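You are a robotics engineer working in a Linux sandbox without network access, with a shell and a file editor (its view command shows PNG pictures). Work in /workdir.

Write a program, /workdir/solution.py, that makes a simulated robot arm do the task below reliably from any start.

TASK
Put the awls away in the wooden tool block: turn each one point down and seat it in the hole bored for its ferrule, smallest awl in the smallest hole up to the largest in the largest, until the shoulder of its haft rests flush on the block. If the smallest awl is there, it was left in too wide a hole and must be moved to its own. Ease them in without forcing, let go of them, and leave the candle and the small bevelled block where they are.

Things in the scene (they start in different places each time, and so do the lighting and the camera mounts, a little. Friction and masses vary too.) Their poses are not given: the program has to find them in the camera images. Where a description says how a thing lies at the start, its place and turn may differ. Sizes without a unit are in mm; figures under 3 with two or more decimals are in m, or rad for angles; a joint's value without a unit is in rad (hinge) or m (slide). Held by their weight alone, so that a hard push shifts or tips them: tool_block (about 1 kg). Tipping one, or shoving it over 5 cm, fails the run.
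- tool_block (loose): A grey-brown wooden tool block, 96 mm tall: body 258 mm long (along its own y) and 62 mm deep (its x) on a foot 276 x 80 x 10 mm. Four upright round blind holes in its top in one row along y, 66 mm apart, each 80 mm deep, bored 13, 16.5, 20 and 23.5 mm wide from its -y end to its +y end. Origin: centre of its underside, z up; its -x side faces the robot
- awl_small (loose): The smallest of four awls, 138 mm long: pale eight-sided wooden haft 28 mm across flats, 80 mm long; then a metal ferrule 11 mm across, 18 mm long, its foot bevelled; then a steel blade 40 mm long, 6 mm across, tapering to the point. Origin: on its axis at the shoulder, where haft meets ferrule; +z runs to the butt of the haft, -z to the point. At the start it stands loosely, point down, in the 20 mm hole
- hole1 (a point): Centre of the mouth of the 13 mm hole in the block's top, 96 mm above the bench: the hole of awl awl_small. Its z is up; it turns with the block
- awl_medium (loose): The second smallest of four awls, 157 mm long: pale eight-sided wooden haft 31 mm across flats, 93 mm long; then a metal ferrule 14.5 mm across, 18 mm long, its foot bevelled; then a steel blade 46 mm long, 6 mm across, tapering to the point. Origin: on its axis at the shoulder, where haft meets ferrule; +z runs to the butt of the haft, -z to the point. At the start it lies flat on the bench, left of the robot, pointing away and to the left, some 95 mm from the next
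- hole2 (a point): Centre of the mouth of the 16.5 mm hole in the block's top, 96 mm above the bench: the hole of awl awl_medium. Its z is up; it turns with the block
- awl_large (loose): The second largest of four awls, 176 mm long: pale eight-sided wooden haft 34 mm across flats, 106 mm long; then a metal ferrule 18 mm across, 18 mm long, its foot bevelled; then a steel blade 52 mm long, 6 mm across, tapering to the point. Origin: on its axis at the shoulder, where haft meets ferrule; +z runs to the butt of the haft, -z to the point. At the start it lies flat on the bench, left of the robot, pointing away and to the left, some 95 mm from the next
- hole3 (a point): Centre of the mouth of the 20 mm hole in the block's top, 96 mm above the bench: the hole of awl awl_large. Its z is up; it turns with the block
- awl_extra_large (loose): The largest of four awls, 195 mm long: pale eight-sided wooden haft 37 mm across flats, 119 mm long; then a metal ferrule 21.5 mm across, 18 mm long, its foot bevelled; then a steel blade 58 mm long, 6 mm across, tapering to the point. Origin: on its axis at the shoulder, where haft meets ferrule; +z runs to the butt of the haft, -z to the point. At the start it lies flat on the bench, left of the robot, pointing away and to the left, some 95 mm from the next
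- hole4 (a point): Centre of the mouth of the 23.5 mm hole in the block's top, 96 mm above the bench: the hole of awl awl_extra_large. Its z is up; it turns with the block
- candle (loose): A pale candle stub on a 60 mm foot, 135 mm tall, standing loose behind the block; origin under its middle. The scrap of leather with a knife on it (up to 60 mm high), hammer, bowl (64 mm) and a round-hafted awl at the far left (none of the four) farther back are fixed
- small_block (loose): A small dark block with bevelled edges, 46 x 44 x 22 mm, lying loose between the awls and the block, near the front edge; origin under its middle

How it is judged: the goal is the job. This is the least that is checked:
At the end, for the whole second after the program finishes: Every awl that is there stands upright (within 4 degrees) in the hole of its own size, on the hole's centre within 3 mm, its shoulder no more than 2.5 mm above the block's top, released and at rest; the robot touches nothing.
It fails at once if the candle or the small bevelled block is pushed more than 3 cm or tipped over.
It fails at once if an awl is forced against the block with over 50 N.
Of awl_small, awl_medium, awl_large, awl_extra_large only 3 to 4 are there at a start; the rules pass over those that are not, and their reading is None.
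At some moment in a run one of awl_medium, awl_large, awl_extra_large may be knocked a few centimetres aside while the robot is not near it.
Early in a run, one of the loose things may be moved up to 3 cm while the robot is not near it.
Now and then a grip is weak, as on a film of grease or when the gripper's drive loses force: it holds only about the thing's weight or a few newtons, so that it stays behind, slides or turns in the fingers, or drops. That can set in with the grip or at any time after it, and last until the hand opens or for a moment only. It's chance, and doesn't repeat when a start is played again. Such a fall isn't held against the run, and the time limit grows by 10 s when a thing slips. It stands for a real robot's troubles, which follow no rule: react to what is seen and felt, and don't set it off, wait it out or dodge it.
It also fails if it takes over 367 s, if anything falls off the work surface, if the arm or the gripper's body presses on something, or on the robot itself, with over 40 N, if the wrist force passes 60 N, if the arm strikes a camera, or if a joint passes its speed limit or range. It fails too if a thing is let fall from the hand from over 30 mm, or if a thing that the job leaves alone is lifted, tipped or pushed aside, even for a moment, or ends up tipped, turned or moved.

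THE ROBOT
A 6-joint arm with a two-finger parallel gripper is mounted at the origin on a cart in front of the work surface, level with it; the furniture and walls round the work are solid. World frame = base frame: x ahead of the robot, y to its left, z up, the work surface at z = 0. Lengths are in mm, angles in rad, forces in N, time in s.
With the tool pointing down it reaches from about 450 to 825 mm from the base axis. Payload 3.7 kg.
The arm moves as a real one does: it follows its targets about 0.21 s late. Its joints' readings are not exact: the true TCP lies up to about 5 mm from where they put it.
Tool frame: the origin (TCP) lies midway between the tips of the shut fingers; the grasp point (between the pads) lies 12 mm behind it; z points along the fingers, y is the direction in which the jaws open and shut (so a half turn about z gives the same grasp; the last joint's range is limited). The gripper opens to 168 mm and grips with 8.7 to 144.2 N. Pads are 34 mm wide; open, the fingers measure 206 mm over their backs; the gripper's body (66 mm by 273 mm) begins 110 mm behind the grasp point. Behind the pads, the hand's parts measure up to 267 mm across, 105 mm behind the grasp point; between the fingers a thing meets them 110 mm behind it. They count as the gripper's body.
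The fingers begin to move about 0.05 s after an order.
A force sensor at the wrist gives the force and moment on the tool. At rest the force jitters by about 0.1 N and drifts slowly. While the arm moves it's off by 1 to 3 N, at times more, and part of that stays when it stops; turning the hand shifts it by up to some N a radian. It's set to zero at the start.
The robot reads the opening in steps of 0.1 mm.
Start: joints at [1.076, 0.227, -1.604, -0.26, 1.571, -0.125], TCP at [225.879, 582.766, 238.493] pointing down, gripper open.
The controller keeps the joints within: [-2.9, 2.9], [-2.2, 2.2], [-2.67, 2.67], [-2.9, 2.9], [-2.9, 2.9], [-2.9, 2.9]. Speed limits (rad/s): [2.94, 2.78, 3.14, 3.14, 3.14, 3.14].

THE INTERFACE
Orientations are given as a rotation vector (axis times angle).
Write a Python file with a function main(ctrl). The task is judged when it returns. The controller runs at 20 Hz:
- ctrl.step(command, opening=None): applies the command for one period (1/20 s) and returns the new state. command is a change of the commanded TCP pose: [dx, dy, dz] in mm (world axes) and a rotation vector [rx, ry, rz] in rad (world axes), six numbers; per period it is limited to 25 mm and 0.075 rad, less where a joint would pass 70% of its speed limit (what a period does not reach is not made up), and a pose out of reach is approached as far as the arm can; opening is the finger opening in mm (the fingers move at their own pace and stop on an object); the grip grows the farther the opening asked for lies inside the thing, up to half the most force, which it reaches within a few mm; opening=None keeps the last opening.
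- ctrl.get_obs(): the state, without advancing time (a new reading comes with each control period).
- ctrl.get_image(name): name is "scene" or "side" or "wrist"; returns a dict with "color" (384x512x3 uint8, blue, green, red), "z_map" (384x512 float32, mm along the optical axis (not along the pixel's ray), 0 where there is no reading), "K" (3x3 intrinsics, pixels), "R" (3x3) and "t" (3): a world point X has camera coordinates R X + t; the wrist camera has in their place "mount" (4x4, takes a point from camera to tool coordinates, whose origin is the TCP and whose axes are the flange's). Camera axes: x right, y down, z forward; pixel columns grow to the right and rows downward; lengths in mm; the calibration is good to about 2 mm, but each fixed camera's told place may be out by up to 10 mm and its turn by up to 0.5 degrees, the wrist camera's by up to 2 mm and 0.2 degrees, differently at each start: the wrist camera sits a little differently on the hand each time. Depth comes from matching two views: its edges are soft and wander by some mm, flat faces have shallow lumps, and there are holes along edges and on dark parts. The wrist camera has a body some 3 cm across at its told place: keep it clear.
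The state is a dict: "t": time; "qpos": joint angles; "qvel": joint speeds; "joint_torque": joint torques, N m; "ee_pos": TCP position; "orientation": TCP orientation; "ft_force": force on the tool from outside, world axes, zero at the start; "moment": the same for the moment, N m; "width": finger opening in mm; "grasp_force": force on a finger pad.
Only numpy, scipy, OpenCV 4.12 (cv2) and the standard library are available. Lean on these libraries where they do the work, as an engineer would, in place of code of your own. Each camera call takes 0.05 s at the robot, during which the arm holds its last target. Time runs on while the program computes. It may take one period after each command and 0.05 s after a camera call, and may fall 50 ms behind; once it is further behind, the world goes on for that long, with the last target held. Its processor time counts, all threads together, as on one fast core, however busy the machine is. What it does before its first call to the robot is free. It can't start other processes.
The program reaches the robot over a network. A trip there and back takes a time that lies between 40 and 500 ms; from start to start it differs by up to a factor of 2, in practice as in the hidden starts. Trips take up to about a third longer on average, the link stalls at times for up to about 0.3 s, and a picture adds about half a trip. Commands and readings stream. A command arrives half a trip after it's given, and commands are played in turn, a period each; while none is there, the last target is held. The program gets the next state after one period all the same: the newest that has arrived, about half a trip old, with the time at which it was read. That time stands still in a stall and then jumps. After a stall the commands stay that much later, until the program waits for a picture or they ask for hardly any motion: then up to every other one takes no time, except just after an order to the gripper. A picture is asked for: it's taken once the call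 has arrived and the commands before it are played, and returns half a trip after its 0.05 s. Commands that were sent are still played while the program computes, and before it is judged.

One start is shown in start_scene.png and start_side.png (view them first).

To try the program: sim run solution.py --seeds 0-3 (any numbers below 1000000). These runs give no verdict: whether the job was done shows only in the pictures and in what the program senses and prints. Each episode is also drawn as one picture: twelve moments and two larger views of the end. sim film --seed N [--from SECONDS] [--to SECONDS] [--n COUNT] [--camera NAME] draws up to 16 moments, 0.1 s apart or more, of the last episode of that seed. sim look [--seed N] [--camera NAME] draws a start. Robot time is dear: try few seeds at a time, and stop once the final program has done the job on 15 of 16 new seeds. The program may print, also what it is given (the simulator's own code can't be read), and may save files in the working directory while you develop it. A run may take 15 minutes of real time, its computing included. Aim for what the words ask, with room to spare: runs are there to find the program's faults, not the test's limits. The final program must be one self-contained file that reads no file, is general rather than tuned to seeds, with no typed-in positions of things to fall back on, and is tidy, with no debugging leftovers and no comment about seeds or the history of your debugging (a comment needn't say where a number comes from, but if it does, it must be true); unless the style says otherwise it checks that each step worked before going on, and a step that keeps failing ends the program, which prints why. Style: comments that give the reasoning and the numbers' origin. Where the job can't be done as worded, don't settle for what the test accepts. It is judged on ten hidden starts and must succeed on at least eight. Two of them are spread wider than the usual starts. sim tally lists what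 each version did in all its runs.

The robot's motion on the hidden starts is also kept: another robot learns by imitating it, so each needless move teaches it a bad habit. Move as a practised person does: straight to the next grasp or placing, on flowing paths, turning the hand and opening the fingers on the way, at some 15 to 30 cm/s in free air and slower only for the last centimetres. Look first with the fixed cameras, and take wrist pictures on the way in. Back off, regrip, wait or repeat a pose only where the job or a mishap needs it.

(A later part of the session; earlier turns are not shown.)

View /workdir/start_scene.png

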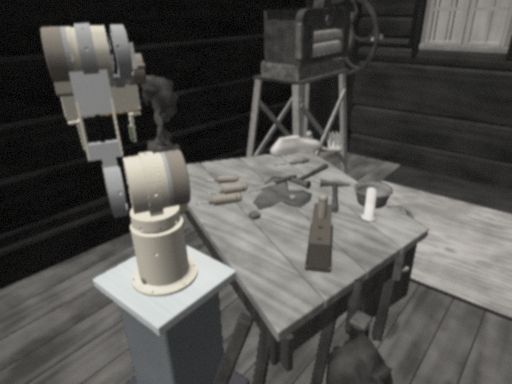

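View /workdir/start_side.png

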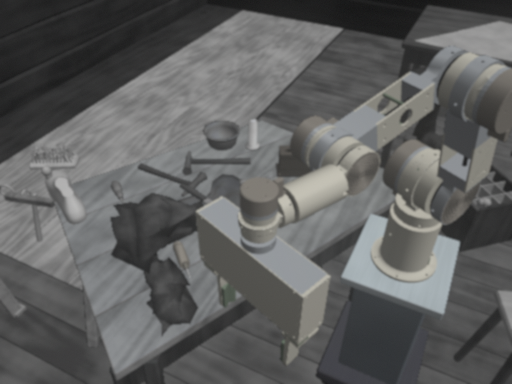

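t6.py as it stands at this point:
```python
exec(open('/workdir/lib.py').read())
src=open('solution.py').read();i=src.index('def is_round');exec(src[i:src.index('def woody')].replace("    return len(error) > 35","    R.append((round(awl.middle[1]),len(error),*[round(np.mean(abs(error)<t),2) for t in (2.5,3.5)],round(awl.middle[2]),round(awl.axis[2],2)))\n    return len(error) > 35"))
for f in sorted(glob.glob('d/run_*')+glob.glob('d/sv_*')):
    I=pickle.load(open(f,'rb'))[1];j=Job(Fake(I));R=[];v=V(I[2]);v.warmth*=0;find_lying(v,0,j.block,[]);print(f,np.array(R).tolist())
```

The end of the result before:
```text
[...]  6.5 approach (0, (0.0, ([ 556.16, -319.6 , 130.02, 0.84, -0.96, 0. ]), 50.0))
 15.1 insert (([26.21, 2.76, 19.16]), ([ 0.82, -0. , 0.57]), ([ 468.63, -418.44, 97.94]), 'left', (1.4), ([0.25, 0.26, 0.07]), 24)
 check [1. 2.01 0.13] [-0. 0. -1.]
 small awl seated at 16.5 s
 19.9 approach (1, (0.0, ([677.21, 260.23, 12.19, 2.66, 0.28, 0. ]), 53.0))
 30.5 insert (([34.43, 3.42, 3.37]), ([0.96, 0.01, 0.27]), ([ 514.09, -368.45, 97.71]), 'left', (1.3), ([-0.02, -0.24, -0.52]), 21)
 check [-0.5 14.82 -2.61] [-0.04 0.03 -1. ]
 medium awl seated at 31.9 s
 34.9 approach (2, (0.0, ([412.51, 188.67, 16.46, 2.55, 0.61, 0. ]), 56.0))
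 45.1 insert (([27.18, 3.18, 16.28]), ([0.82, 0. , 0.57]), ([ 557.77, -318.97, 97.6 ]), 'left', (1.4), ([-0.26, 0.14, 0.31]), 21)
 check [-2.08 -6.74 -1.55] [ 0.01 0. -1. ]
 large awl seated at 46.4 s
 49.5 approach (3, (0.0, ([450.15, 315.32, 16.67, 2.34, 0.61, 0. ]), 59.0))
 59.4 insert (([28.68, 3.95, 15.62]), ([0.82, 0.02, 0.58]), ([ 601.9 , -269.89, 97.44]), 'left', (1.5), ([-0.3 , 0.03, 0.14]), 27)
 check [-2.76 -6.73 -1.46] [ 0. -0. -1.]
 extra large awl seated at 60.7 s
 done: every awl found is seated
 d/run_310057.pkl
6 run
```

```bash
cd /workdir; python3 - <<'E'
exec(open('/workdir/lib.py').read())
L,I,_=load(289106);trace(L,39.8,42.5,3);trace(L,42.5,52.5,12)
E
```

```bash
cd /workdir; cat src/3_move.py src/4_job.py
```

```bash
cd /workdir; ls -t pics | head -2; cp pics/$(ls -t pics | grep _102 | head -1) d/a.png
```

View /workdir/d/a.png

```text
40.01 cmd [538.8 389.9  18.6] ee [539.7 389.9  20.2] F [ 0.3 -0.3 -0.2] M [-0.94 -1.29  0.  ] w 50.5 g 0 op 19.0
40.16 cmd [538.8 389.9  18.6] ee [539.6 390.1  19.7] F [-0.7 -1.3  2.1] M [-0.89 -0.87  0.14] w 30.5 g 73 op 19.0
40.31 cmd [538.8 389.9  19.1] ee [539.6 390.3  19.7] F [-0.  -1.1  3.7] M [-0.85 -0.86  0.1 ] w 30.5 g 72 op 19.0
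40.45 cmd [538.8 389.9  25.9] ee [539.6 390.4  19.7] F [ 0.6 -1.2  5.1] M [-0.76 -0.83  0.06] w 30.5 g 72 op 19.0
40.61 cmd [538.8 389.7  46.4] ee [539.6 390.5  19.7] F [ 0.7 -1.5  6.4] M [-0.73 -0.64  0.11] w 30.5 g 72 op 19.0
40.76 cmd [538.5 380.5  72.1] ee [538.7 390.4  19.5] F [ 0.3 -0.1 -0.2] M [-0.94 -1.39 -0.03] w 31.0 g 7 op 19.0
40.89 cmd [538.2 372.6  83.8] ee [536.6 389.8  23.5] F [-1.  -0.2 -2.5] M [-1.08 -1.44  0.03] w 31.0 g 7 op 19.0
41.04 cmd [538.2 372.6  83.8] ee [537.8 389.7  42.4] F [ 0.6  1.5 -1.8] M [-0.94 -1.42 -0.05] w 30.4 g 72 op 19.0
41.21 cmd [538.2 372.6  83.8] ee [540.  383.4  70.3] F [-1.   0.4  0.6] M [-0.94 -1.25 -0.  ] w 30.4 g 72 op 19.0
41.35 cmd [538.2 372.6  83.8] ee [540.7 376.8  84. ] F [ 0.1 -0.5  1.6] M [-0.95 -1.18  0.02] w 30.4 g 72 op 19.0
41.52 cmd [538.2 372.8  83. ] ee [538.5 373.7  83.6] F [-0.2 -0.4 -0.8] M [-1.   -1.27  0.03] w 30.4 g 72 op 19.0
41.66 cmd [538.3 373.4  80.7] ee [538.  373.3  83. ] F [ 0.  -0.1 -0.8] M [-0.97 -1.28 -0.  ] w 30.4 g 72 op 19.0
41.80 cmd [538.3 373.9  79. ] ee [537.9 373.2  82.9] F [ 0.1 -0.2 -0.7] M [-0.98 -1.28  0.  ] w 30.4 g 72 op 19.0
41.95 cmd [538.3 373.9  79. ] ee [538.4 373.3  82.7] F [-0.3  0.2 -0.4] M [-0.96 -1.27 -0.01] w 30.4 g 72 op 19.0
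42.12 cmd [538.3 374.3  77.5] ee [538.6 373.4  80.3] F [ 0.1 -0.4 -1. ] M [-0.97 -1.3   0.01] w 30.4 g 72 op 19.0
42.27 cmd [538.3 374.7  75.8] ee [538.6 373.6  79.4] F [ 0.1 -0.2 -0.6] M [-0.96 -1.29  0.  ] w 30.4 g 72 op 19.0
42.41 cmd [538.3 374.8  75.4] ee [538.7 374.1  78.9] F [ 0.  -0.4 -0.3] M [-0.96 -1.27  0.01] w 30.4 g 72 op 19.0
42.99 cmd [538.4 376.2  70.1] ee [538.2 375.7  73.7] F [-0.3 -0.2 -0.4] M [-0.98 -1.29 -0.01] w 30.4 g 72 op 19.0
43.56 cmd [538.4 377.5  65.6] ee [538.5 377.   69.1] F [-0.3  0.2 -0.9] M [-0.98 -1.3  -0.  ] w 30.4 g 72 op 19.0
44.19 cmd [538.4 378.7  60.9] ee [538.6 378.2  64.7] F [-0.1 -0.1 -0.5] M [-0.97 -1.3   0.  ] w 30.4 g 72 op 19.0
44.82 cmd [538.5 379.9  56.5] ee [538.7 379.5  60. ] F [-0.2 -0.  -0.6] M [-0.97 -1.33 -0.  ] w 30.4 g 72 op 19.0
45.41 cmd [538.5 381.1  51.8] ee [538.7 380.7  55.5] F [-0.1 -0.  -0.5] M [-0.98 -1.32  0.  ] w 30.4 g 72 op 19.0
46.00 cmd [538.6 382.3  47.2] ee [538.7 381.9  51. ] F [ 0.1 -0.  -0.6] M [-0.97 -1.32 -0.  ] w 30.4 g 72 op 19.0
46.62 cmd [538.6 383.5  42.9] ee [538.8 383.1  46.5] F [-0.  -0.1 -0.5] M [-0.98 -1.32  0.  ] w 30.4 g 72 op 19.0
47.22 cmd [538.6 384.7  38.4] ee [538.8 384.3  41.9] F [-0.2 -0.  -0.4] M [-0.98 -1.33 -0.  ] w 30.4 g 72 op 19.0
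47.81 cmd [538.7 385.9  33.9] ee [538.8 385.4  37.4] F [ 0.  -0.1 -0.6] M [-0.98 -1.34 -0.  ] w 30.4 g 72 op 19.0
48.40 cmd [538.7 387.   29.5] ee [538.9 386.6  33.1] F [ 0.   0.1 -0.5] M [-0.98 -1.34  0.  ] w 30.4 g 72 op 19.0
49.00 cmd [538.7 388.   25.7] ee [539.  387.6  29.6] F [ 0.  -0.  -0.4] M [-0.98 -1.35 -0.  ] w 30.4 g 72 op 19.0
49.60 cmd [538.8 389.1  21.6] ee [539.  388.6  25.5] F [-0.1 -0.2 -0.6] M [-1.   -1.34 -0.  ] w 30.4 g 72 op 19.0
50.19 cmd [538.8 389.9  18.6] ee [539.3 390.   21.6] F [-1.  -0.7  4. ] M [-0.81 -0.71  0.11] w 30.4 g 72 op 19.0
50.80 cmd [549.3 381.6  39.9] ee [539.3 390.3  21.2] F [-0.  -0.2 -0.2] M [-0.94 -1.26  0.01] w 50.2 g 0 op 51.0
51.39 cmd [580.3 359.  114.7] ee [561.2 373.7  65.4] F [-0.8 -0.5 -0.2] M [-0.95 -1.3   0.01] w 51.0 g 0 op 51.0
52.02 cmd [580.5 359.5  92.3] ee [581.  359.8 111.8] F [ 0.  -0.1  0.9] M [-0.89 -1.24 -0.  ] w 89.8 g 0 op 100.0
```

```text
# ---------------------------------------------------------------- moving

CRUISE = 280.0    # mm/s in free air
TURN_RATE = 1.1   # rad/s; the controller allows 1.5
BLEND = np.hanning(11)[1:-1] / np.hanning(11).sum()


def path(start, legs):
    """Poses, one a period, along legs of (pose, speed), with corners and ends rounded."""
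    knots = np.array([start] + [pose for pose, _ in legs])
    moves = np.diff(knots, axis=0)
    times = np.maximum(np.linalg.norm(moves[:, :3], axis=1) / [speed for _, speed in legs],
                       np.linalg.norm(moves[:, 3:], axis=1) / TURN_RATE)
    times = np.r_[0, np.cumsum(times + 1e-6)]
    for _ in range(3):
        clock = np.arange(-4, np.ceil(times[-1] / PERIOD) + 5) * PERIOD
        poses = np.column_stack([np.interp(clock, times, knot) for knot in knots.T])
        poses = convolve1d(poses, BLEND, axis=0, mode="nearest")[1:]
        # The controller drops whatever asks over 70% of a joint's speed limit.
        load = (abs(wrap(np.diff(arm_shape(poses)[0], axis=0))) / PERIOD / JOINT_SPEED).max()
        if not load > 0.62:
            break
        times *= load / 0.58
    return poses


class Arm:
    """Streams poses to the controller and keeps track of what was commanded."""

    def __init__(self, ctrl):
        self.ctrl = ctrl
        self.state = ctrl.get_obs()
        self.pose = make_pose(self.state["ee_pos"], Rotation.from_rotvec(self.state["orientation"]), 0)
        self.opening = MAX_OPENING
        self.holding = False
        self.picked_at = None  # the pose of the last pick, until the hand has left it
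        self.rest = self.force  # what the force sensor showed when last free and at rest

    @property
    def reading(self):
        turn = Rotation.from_rotvec(self.state["orientation"])
        return make_pose(self.state["ee_pos"], turn, self.pose[3])

    @property
    def force(self):
        return np.array(self.state["ft_force"])

    def step(self, pose):
        turn = (rotation(pose) * rotation(self.pose).inv()).as_rotvec()
        self.state = self.ctrl.step(np.r_[pose[:3] - self.pose[:3], turn], self.opening)
        self.pose = pose

    def wait(self, periods):
        for _ in range(periods):
            self.step(self.pose)

    @property
    def lag(self):
        """How far the last reading is from the commanded pose; a turn counts at 25 cm."""
        return np.linalg.norm((self.pose - self.reading) * [1, 1, 1, 250, 250, 250])

    @property
    def lost(self):
        """The fingers have closed up to their order, so nothing is left between them."""
        return self.holding and self.state["grasp_force"] < 0.5 and self.state["width"] < self.opening + 0.1

    @property
    def weak(self):
        """A firm grip reads 72 N; one that has given way was seen to read 1 to 9 N."""
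        return self.state["grasp_force"] < 12

    def follow(self, poses, most_force=15.0):
        """Run along a path; back up on meeting something, and stop if the load is lost."""
        pushed = weak = 0
        for i, pose in enumerate(poses):
            stride = pose - self.pose
            self.step(pose)
            pushed = pushed + 1 if np.linalg.norm(self.force - self.rest) > most_force else 0
            if pushed >= 2:
                # The reading is about ten periods old, so that much of the path is taken back.
                for earlier in poses[max(i - 12, 0):i][::-1]:
                    self.step(earlier)
                raise Setback("the hand met something")
            if self.picked_at is not None and np.linalg.norm((self.reading - self.picked_at)[:3]) > 12:
                self.picked_at = None
            weak = weak + 1 if self.picked_at is not None and self.weak else 0
            if self.lost or weak >= 2:
                for share in (0.75, 0.5, 0.25):
                    self.step(self.pose + share * stride)
                raise WeakGrip("the grip is weak") if weak else Setback("it slipped from the fingers")

    def press(self, goal, most_force):
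        """Move straight to a nearby goal until something resists; True if it got there.

        The arm yields about 1 mm to 6 N.  As the command never leads the last reading by
        over 4 mm, the force stays near 25 N at worst, however late the readings are.
        """
        start, length = self.pose, np.linalg.norm(goal[:3] - self.pose[:3]) + 1e-6
        direction, done = (goal - start) / length, 0.0
        for _ in range(int(60 + 8 * length)):
            reached = (self.reading - start)[:3] @ direction[:3]
            if -(self.force - self.rest) @ direction[:3] > most_force:
                self.step(start + min(done, reached) * direction)
                return False
            if reached > length - 1.5:
                return True
            if self.lost:
                raise Setback("it slipped from the fingers")
            done = max(done, min(done + np.clip(0.3 * (reached + 5.5 - done), 0, 0.8), reached + 4, length))
            self.step(start + done * direction)
        return False

    def settle(self, within=2.5):
        """Wait until the arm is read so near its target."""
        for _ in range(40):
            if self.lag < within:
                break
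            self.wait(1)
        if self.lag < 2.5:
            self.rest = self.force

    def look(self, camera="wrist", within=4.0):
        """A picture.  The call takes a trip to arrive, in which the arm covers the last 4 mm."""
        self.settle(within)
        image = self.ctrl.get_image(camera)
        self.state = self.ctrl.get_obs()
        if self.lag < 4:
            self.rest = self.force
        return View(image, self.reading, self.state["width"])

    def grip(self, width):
        """Close firmly on a haft of about the given width; returns the width felt, or None."""
        self.opening, self.holding = width - 12, False
        last = self.state
        for i in range(60):
            self.wait(1)
            now = self.state
            if now["width"] < self.opening + 1:
                break
            if i > 5 and now["t"] > last["t"] and now["grasp_force"] > 0.1 and last["width"] - now["width"] < 0.3:
                self.holding = True
                return now["width"]
            last = now
        return None

    def ease_grip(self, width):
        """Hold with about 20 N (measured: 44 N for each mm inside, and the pads give a little),
        so that an awl which meets the block slides rather than being forced."""
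        self.opening = width - 0.6

    def release(self, opening):
        """Open the fingers; commands play in turn, so a short wait orders what follows."""
        self.opening, self.holding, self.picked_at = opening, False, None
        self.wait(3)


# ---------------------------------------------------------------- the job

GRIP_ANGLE = np.radians(55)  # between fingers and awl
GRIP_PLACE = 32.0            # from the shoulder up the haft
STAND_OFF = 90.0             # back along the fingers, where the wrist camera sees a whole awl
HOVER = 50.0                 # the point's height over the block when carried: most of what it can slip
RELEASE_PLAY = 14.0          # at this much over the haft, the fingers still fit between two awls
LOOK_OPENING = 100.0         # shows an awl that was knocked a few centimetres aside
TIGHT = 3.0                  # shortfall of room that the margins round a finger still absorb
TRIES = 6


def balls(points, radius):
    return np.c_[points, np.full(len(points), radius)]


def gap(some, others):
    """Least distance between two sets of balls."""
    return (cdist(some[:, :3], others[:, :3]) - some[:, 3:] - others[:, 3]).min()


def held_at(size, angle, place):
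    """An awl in the tool frame, gripped at an angle and a place on its haft."""
    axis = np.array([np.sin(angle), 0, np.cos(angle)])
    return Awl(size, place * axis, axis)


def upright_pose(held, mouth, yaw):
    """The hand pose, near a given yaw, that stands the held awl's shoulder on a mouth."""
    turn = rotation(np.r_[0, 0, 0, yaw, -np.arctan2(held.axis[0], held.axis[2]), 0])
    turn = Rotation.align_vectors(-UP, turn.apply(held.axis))[0] * turn
    return make_pose(mouth - turn.apply(held.shoulder), turn, yaw)


def hover_pose(held, seat):
    """Where the awl waits for its picture: over the hole, and as near upright as keeps the
    hole in view.  The picture ends 7.7 degrees beyond the fingers' direction."""
    mouth = held.in_world(seat).shoulder
    for lean in np.arange(0, 0.4, 0.04):
        pose = seat + [0, 0, held.reach + HOVER, 0, lean, 0]
        x, _, z = to_tool(pose, mouth) - CAMERA
        if np.arctan2(x, z) < np.radians(2.5):
            break
    return pose


def stepped_back(pose):
    """Where the hand looks at a standing awl from, with its butt and the block's top in view."""
    pose = np.r_[pose[:4], max(pose[4], -GRIP_ANGLE), pose[5]]
    return shifted(backed_off(pose, STAND_OFF), 20 * UP)


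def is_seated(awl, block):
    """A ferrule caught on the rim leaves the shoulder 14 mm up or more; seated awls read -4 to +3."""
    offset = awl.shoulder - block.hole(awl.size)
    return -9 < offset[2] < 5 and np.linalg.norm(offset[:2]) < 25 and awl.axis[2] < -np.cos(0.07)


class Job:
    def __init__(self, ctrl):
        self.arm = Arm(ctrl)
        self.loose, self.seated = {}, {}  # awls by size
        scene, side = self.arm.look("scene"), self.arm.look("side")
        self.block, self.wood = find_block(scene)
        # The fixed cameras err by some 2 cm, so their points get wide balls.
        self.clutter = balls(np.r_[find_clutter(scene, self.block), find_clutter(side, self.block)], 28)
        above = self.block.local(scene.points[scene.over_bench(self.block.top[2] + 25, 200)])
        if np.sum(np.hypot(above[:, 0], above[:, 1] - HOLE_ALONG[2]) < 55) > 25:
            self.loose[0] = Awl(0, self.block.hole(2), -UP)
        self.spots = find_spots(scene, self.wood, self.block, self.standing())
        self.bench_places = []  # where awls have lain
        self.looked = []        # spots already inspected for an overlooked awl
        # A rag hangs just beside the starting hand, so its first move begins by drawing in
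        # roughly towards the base.
        start = self.arm.pose
        self.departure = [(shifted(start, 170 * heading(np.arctan2(start[1], start[0]) + np.radians(194))), CRUISE)]

    # ---- what is where

    def hole_of(self, awl):
        """The hole an awl stands or leans in, or None."""
        if awl.axis[2] > -0.7:
            return None
        mouth = awl.at((self.block.top[2] - awl.shoulder[2]) / awl.axis[2])
        gaps = [np.linalg.norm(mouth - self.block.hole(hole)) for hole in range(4)]
        return int(np.argmin(gaps)) if min(gaps) < 30 else None

    def standing(self):
        return [awl for awl in (*self.loose.values(), *self.seated.values()) if self.hole_of(awl) is not None]

    def free_holes(self):
        return sorted(set(range(4)) - {self.hole_of(awl) for awl in self.standing()})

    def obstacles(self, but=None):
        """Balls (x, y, z, radius) to keep out of."""
        awls = [awl.balls() + [0, 0, 0, 2] for awl in (*self.loose.values(), *self.seated.values())
                if awl.size != but]
        return np.concatenate([self.clutter, balls(self.block.surface(), 6), *awls])

    def update_block(self, view):
        """Refit the block to a wrist picture, taking the awls that stand in it along."""
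        block = fit_block(view, self.block)
        if block is None:
            raise Setback("the block is not where it was")
        holes = {hole: find_hole(view, block, hole) for hole in self.free_holes()}
        holes = {hole: mouth for hole, mouth in holes.items() if mouth is not None}
        if holes:
            block.top += np.mean([mouth - block.hole(hole) for hole, mouth in holes.items()], axis=0)
        for awl in self.standing():
            awl.shoulder = block.top + self.block.local(awl.shoulder) @ block.frame
        self.block = block
        return holes

    def update_lying(self, view):
        """Note the lying awls in a wrist picture; returns their sizes."""
        seen = [awl for awl in find_lying(view, self.wood, self.block, self.standing())
                if awl.size not in self.seated]
        self.loose.update({awl.size: awl for awl in seen})
        self.update_clutter(view)
        return {awl.size for awl in seen}

    def update_standing(self, view, hole, size):
        """Note an awl that a wrist picture shows in a hole; returns whether there is one."""
        awl = find_standing(view, self.block, hole, size)
        if awl is None:
            return False
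        self.loose.pop(size, None)
        (self.seated if is_seated(awl, self.block) else self.loose)[size] = awl
        self.update_clutter(view)
        return True

    def update_clutter(self, view):
        """Replace what was known of the surroundings by what a wrist picture shows of them."""
        old = self.clutter
        depth = view.sample(view.depth, old[None, :, :3], cv2.INTER_NEAREST)[0]
        old = old[(depth == 0) | (depth < view.project(old[:, :3])[1] - 25)]
        points = view.points[view.smooth() & view.over_bench(np.median(view.bench_points[:, 2]) + 10, 650)][::2]
        points = voxels(points, 9, 4)
        points = points[(hand_distance(to_tool(view.pose, points), view.opening) > 25)
                        & ~self.block.covers(points, 22)]
        clutter = np.r_[old, balls(points, 5)]
        for awl in (*self.loose.values(), *self.seated.values()):
            clutter = clutter[~awl.covers(clutter[:, :3], clutter[:, 3] + 5)]
        self.clutter = clutter

    # ---- planning

    def route(self, goal, opening, lead_in=(), held=None):
        """The lowest path to a goal that keeps clear of everything."""
        obstacles = self.obstacles()
        first = lead_in[-1][0] if lead_in else self.arm.pose
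        best, best_room = None, -20.0
        # Where a straight way is out of the arm's range, it bows outwards or rights the hand.
        for lean, bow, arch in product((1, 0), (0, 100), (0, 35, 70, 120, 180)):
            vias = [(first + share * (goal - first)) * [1, 1, 1, 1, lean, lean] for share in (0.25, 0.75)]
            legs = [(shifted(via, arch * UP + bow * unit(via[:3] * [1, 1, 0])), CRUISE) for via in vias]
            poses = path(self.arm.pose, [*lead_in, *legs, (goal, CRUISE)])
            if not feasible(poses, 0.2):
                continue
            away = np.minimum(*(np.linalg.norm(poses[:, :3] - end[:3], axis=1) for end in poses[[0, -1]]))
            free = poses[away > 25][::2]
            room = clearance(free, opening, obstacles, held) if len(free) else np.inf
            if room > 8:
                return poses
            if room > best_room + 3:
                best, best_room = poses, room
        if best is None:
            raise Setback("there is no clear way to move")
        return best

    def can_seat(self, held):
< truncated lines 328-470 >
...AFT_WIDTH) - 0.4 - felt)))
            if actual != size and actual not in self.seated and abs(HAFT_WIDTH[actual] - 0.4 - felt) < 0.3:
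                self.loose[actual], size = replace(self.loose.pop(size), size=actual), actual
        # An octagon is 8% wider over its corners than over its flats.
        if felt is None or not -2.0 < felt - HAFT_WIDTH[size] < 0.08 * HAFT_WIDTH[size] + 1:
            raise Setback("the fingers did not close on its haft")
        arm.picked_at = pose
        held = self.loose.pop(size).in_tool(arm.reading)
        return Awl(size, held.shoulder * [1, 0, 1], unit(held.axis * [1, 0, 1]))

    def plan_slide(self, size):
        """(Awl, hand pose, width, room, shift) for parting an awl from what hems it in, or None.

        The awl or its neighbour is taken from above wherever the fingers fit, be it by the
        butt or the blade, and slid sideways: rather outwards, away from the bench's edge.
        """
        target, best, best_merit = self.loose[size], None, -np.inf
        for awl in self.loose.values():
            if abs(awl.axis[2]) > 0.2 or (awl is not target and gap(awl.balls(), target.balls()) > 30):
                continue
            obstacles, length = self.obstacles(awl.size), HAFT_LENGTH[awl.size]
            yaw = wrap(np.arctan2(awl.axis[1], awl.axis[0]), self.arm.pose[3])
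            ways = [sign * 35 * heading(yaw + np.pi / 2) for sign in (1, -1)]
            gains = [min(gap(awl.balls() + np.r_[way, 0], obstacles), 30)
                     + 8 * unit(way) @ unit(awl.shoulder) for way in ways]
            places = (-length / 2, -20, 25 - length, 8 - length, FERRULE_LENGTH + 22, awl.reach - 8)
            for rank, along in enumerate(places):
                width = HAFT_WIDTH[awl.size] if along < 0 else 5.0
                for turn in (0, -np.pi):
                    pose = np.r_[awl.at(along) - 7 * UP, yaw + turn, 0.1, 0]
                    if feasible(pose[None]):
                        room = clearance(pose[None], width + 12, obstacles)
                        merit = 5 * min(room, 1) + max(gains) - 2 * rank + 3 * turn
                        if room > -5 and merit > best_merit:
                            best, best_merit = (awl, pose, width, room, ways[np.argmax(gains)]), merit
        return best

    def slide(self, awl, pose, width, room, shift):
        arm = self.arm
        self.move(shifted(pose, 55 * UP), width + 12)
        if room > -2:
            arm.follow(path(arm.pose, [(pose, 80)]))
        else:
            arm.follow(path(arm.pose, [(shifted(pose, 32 * UP), 80)]))
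            if not arm.press(pose, 10):
                raise Setback("the fingers do not get down to part it from its neighbour")
        if arm.grip(max(width, 12)) is None:
            raise Setback("the fingers missed while parting it from its neighbour")
        arm.follow(path(arm.pose, [(shifted(pose, shift), 80)]))
        arm.release(width + 16)
        awl.shoulder = awl.shoulder + shift
        arm.follow(path(arm.pose, [(shifted(arm.pose, 60 * UP), 200)]))

    def carry(self, held):
        """Lift the held awl clear, turn it point down on the way and hold it over its hole."""
        arm = self.arm
        hover = hover_pose(held, self.plan_seat(held)[1])
        awl = held.in_world(arm.pose)
        point = awl.at(awl.reach)
        if self.block.covers(point, 8) and awl.axis[2] < -0.7:  # drawn out along its own axis
            rise = self.block.top[2] + HOVER - point[2]
            lead_in = [(shifted(arm.pose, -15 * awl.axis), 80), (shifted(arm.pose, -rise * awl.axis), 200)]
        elif point[2] < self.block.top[2] + 20 and awl.axis[2] > -0.7:
            lead_in = [(shifted(arm.pose, 15 * UP), 100), (shifted(arm.pose, 60 * UP), 220)]
        else:
            lead_in = []
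        poses = self.route(hover, HAFT_WIDTH[held.size], lead_in, held)
        arm.follow(poses[:-4])
        arm.ease_grip(HAFT_WIDTH[held.size])
        arm.follow(poses[-4:])

    def insert(self, held, mouth):
        """Lower the awl into its hole until the shoulder rests on the block."""
        arm = self.arm
        seat = upright_pose(held, mouth, arm.pose[3])
        arm.follow(path(arm.pose, [(shifted(seat, (held.reach + 15) * UP), 110),
                                   (shifted(seat, (FERRULE_LENGTH + 8) * UP), 90),
                                   (shifted(seat, (FERRULE_LENGTH + 1) * UP), 40)]), 8)
        arm.press(seat, 5)
        # A ferrule on the rim stops 14 mm short or more; less means that the awl has slid down.
        if arm.reading[2] - seat[2] > 12:
            raise Setback("the ferrule did not go in")

    def seat(self, held):
        """Carry the held awl to its hole and ease it in, going by what the wrist camera sees."""
        arm, size = self.arm, held.size
        for _ in range(4):
            if not self.can_seat(held):
                break
            try:
                self.carry(held)
                view = arm.look()
                seen, whole = find_held(view, size, self.block, self.standing())
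                if seen is None:
                    raise Setback("it is not to be seen in the fingers")
                turned, held = seen.axis @ held.axis < np.cos(0.2), seen
                if not whole:
                    break
                mouth = self.update_block(view).get(size)
                if mouth is None or turned or np.linalg.norm((mouth - view.pose[:3])[:2]) > 30:
                    continue  # worth a look from the right place
                self.insert(held, mouth)
                return
            except WeakGrip:
                # Only opening the hand cures it.  If the awl came along, it is first set back down.
                arm.settle()
                if not arm.lost:
                    arm.press(arm.picked_at, 6)
                raise
            except Setback as why:
                if arm.grip(HAFT_WIDTH[size]) is None:
                    raise
                print(f"{NAMES[size]} awl: {why}; it is still held, trying again")
        self.lay_down(held)
        raise Setback("it had to be laid down for a new grip")

    def let_go(self, size):
        """Release the inserted awl, and check on the way out that it sits flush and upright."""
        arm = self.arm
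        arm.release(HAFT_WIDTH[size] + RELEASE_PLAY)
        arm.follow(path(arm.pose, [(backed_off(arm.pose, 40), 180), (stepped_back(arm.pose), CRUISE)]), 30)
        # Awl and block are compared within one picture, so the arm need not be at rest.
        view = arm.look(within=40)
        block = fit_block(view, self.block)
        awl = block and find_standing(view, block, size, size)
        if awl and is_seated(awl, block):
            self.seated[size] = Awl(size, self.block.hole(size), -UP)
            return
        view = arm.look()
        self.update_block(view)
        self.update_standing(view, size, size)
        if size not in self.seated:
            raise Setback("it does not sit flush")

    def lay_down(self, held):
        """Put an awl that sits badly in the fingers on the bench, level and easy to pick again."""
        arm, obstacles = self.arm, self.obstacles()
        angle = np.arctan2(held.axis[0], held.axis[2])
        tilt = np.clip(wrap(np.pi - 2 * angle) / 2, -0.9, 1.15)  # beyond, the hand meets the bench
        flip = np.pi if np.sin(angle + tilt) < 0 else 0
        best, best_room = None, -5.0
        # Places where awls have lain will do, and any farther out, away from the bench's edge.
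        for place, farther, turn in product(self.bench_places[::-1], (20, 90, 160), (1.7, 1.2, 2.2)):
            bearing, radius = np.arctan2(place[1], place[0]), np.hypot(place[0], place[1]) + farther
            pose = np.r_[radius * heading(bearing)[:2], 22, bearing + turn - flip, tilt, 0]
            poses = np.array([pose, backed_off(pose, 40), stepped_back(pose)])
            if feasible(poses):
                room = min(clearance(poses, 60, obstacles), gap(held.in_world(pose).balls(), obstacles), 25)
                if room > best_room:
                    best, best_room = pose, room
        if best is None:
            raise Failure("there is nowhere to lay down an awl that sits badly in the fingers")
        above = shifted(best, (20 + 130 * abs(held.in_world(best).axis[2])) * UP)
        arm.grip(HAFT_WIDTH[held.size])
        arm.follow(self.route(above, HAFT_WIDTH[held.size], [(shifted(arm.pose, 60 * UP), 150)], held))
        arm.ease_grip(HAFT_WIDTH[held.size])  # lets it swing level as it touches
        arm.settle()
        arm.press(shifted(best, -10 * UP), 8)
        arm.release(HAFT_WIDTH[held.size] + 22)
        self.loose[held.size] = replace(held.in_world(best), axis=heading(best[3] + flip))

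    def withdraw(self):
        """After a setback: open the hand and get it clear of whatever it is near."""
        arm = self.arm
        arm.release(max(arm.opening, HAFT_WIDTH[3] + RELEASE_PLAY))
        at_block = self.block.covers(arm.pose[:3] - 85 * UP, 25)
        if arm.pose[2] < 70 or at_block:
            arm.follow(path(arm.pose, [(backed_off(arm.pose, 40), 150), (stepped_back(arm.pose), 200)]), 30)

    def inspect_block(self, size):
        """Look along the block from above the awls, for one that stands in a hole or lies near."""
        for turn in np.radians([0, 30, -30, 60]):
            pose = backed_off(np.r_[self.block.top + 45 * UP, self.block.yaw + turn, -0.65, 0], 150)
            if feasible(pose[None]) and clearance(pose[None], MAX_OPENING, self.obstacles()) > 0:
                self.move(pose, MAX_OPENING)
                view = self.arm.look()
                self.update_block(view)
                if not any(self.update_standing(view, hole, size) for hole in self.free_holes()):
                    self.update_lying(view)
                return

    def new_spots(self):
        """What the fixed cameras show lying about, other than the awls already known."""
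        spots = []
        for camera in ("scene", "side"):
            spots += find_spots(self.arm.look(camera), self.wood, self.block, self.standing())
        return [spot for spot in spots if not any(awl.covers(spot, 35) for awl in self.loose.values())]

    def search(self, size, last_seen):
        """Find an awl that got away: where the fixed cameras point, below the hand, on the block."""
        def places():
            if self.block.covers(last_seen * [1, 1, 0], 15):
                yield self.block.top
            yield from sorted(self.new_spots(), key=lambda spot: np.linalg.norm(spot - last_seen))[:4]
            yield last_seen * [1, 1, 0]
            for side in (0, 1, -1):
                yield self.block.top + side * 130 * self.block.frame[0]

        for place in places():
            try:
                if place[2] > 60 and self.block.covers(place * [1, 1, 0], 30):
                    self.inspect_block(size)
                else:
                    self.inspect(place)
            except Setback as why:
                print(f"{NAMES[size]} awl: while searching, {why}")
            if size in self.loose or size in self.seated:
                return
        raise Failure(f"the {NAMES[size]} awl cannot be found")

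    def put_away(self, size):
        """One try at an awl; afterwards it is seated, or loose with its place known."""
        awl, gripped_at = replace(self.loose[size]), None
        try:
            grasp = self.approach(size)
            if grasp is None:
                return
            awl = replace(self.loose[size])
            if grasp[0] > TIGHT and self.hole_of(awl) is None:
                if self.next_size() != size:
                    return  # its neighbour is better taken first
                if plan := self.plan_slide(size):
                    self.slide(*plan)
                    return
            held = self.pick(size, grasp)
            gripped_at, size = self.arm.pose[:3], held.size
            awl.size = size
            if awl.middle[2] < 40:
                self.bench_places.append(awl.middle)
            self.seat(held)
            self.let_go(size)
        except Setback as why:
            print(f"{NAMES[size]} awl: {why}")
            last_seen = awl.middle if gripped_at is None else self.arm.reading[:3]
            self.withdraw()
            if size in self.loose or size in self.seated:
                return
            if gripped_at is not None and np.linalg.norm(last_seen - gripped_at) < 110:
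                self.loose[size] = awl  # most likely it stayed behind
            else:
                self.search(size, last_seen)

    def next_size(self):
        """An awl in a wrong hole comes first; then the smallest, which keeps the hand over empty
        holes.  If that one is hemmed in, another may go first if it leaves room at the block."""
        order = sorted(self.loose, key=lambda size: (self.hole_of(self.loose[size]) is None, size))
        if len(order) == 1 or self.hole_of(self.loose[order[0]]) is not None:
            return order[0]
        for i, size in enumerate(order):
            placed = [Awl(other, self.block.hole(other), -UP) for other in order[:i + 1]]
            if all(self.plan_seat(held_at(awl.size, GRIP_ANGLE, GRIP_PLACE), extra=placed[:k] + placed[i:])[0] > 2
                   for k, awl in enumerate(placed[:i])):
                try:
                    if self.plan_grasp(self.loose[size])[0] <= TIGHT:
                        return size
                except Setback:
                    continue
        return order[0]

    def find_overlooked(self):
        """Ask the fixed cameras whether an awl was hidden from the first look."""
        for spot in self.new_spots():
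            if spot[1] > 50 and all(np.linalg.norm(spot - place) > 120 for place in self.looked):
                self.looked.append(spot)
                self.inspect(spot)
        return bool(self.loose)

    def run(self):
        self.survey()
        tries, skipped = [0] * 4, set()
        while self.loose or (len(self.seated) < 4 and self.find_overlooked()):
            # There is hardly room to fill a gap in the row later, so make sure before leaving one.
            missing = set(range(1, min(self.loose))) - set(self.seated) - skipped
            if missing:
                skipped |= missing
                self.find_overlooked()
            size = self.next_size()
            if tries[size] == TRIES:
                raise Failure(f"the {NAMES[size]} awl is not in its hole after {TRIES} tries")
            tries[size] += 1
            self.put_away(size)
            if size in self.seated:
                print(f"{NAMES[size]} awl seated at {self.arm.state['t']:.1f} s")
        if len(self.seated) < 3:
            raise Failure(f"only {len(self.seated)} awls were found, of at least three")


def main(ctrl):
    try:
        Job(ctrl).run()
        print("done: every awl found is seated")
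    except (Failure, Setback) as why:
        print(f"stopped: {why}")
```

```text
film_39_105.png
film_39_104.png
```

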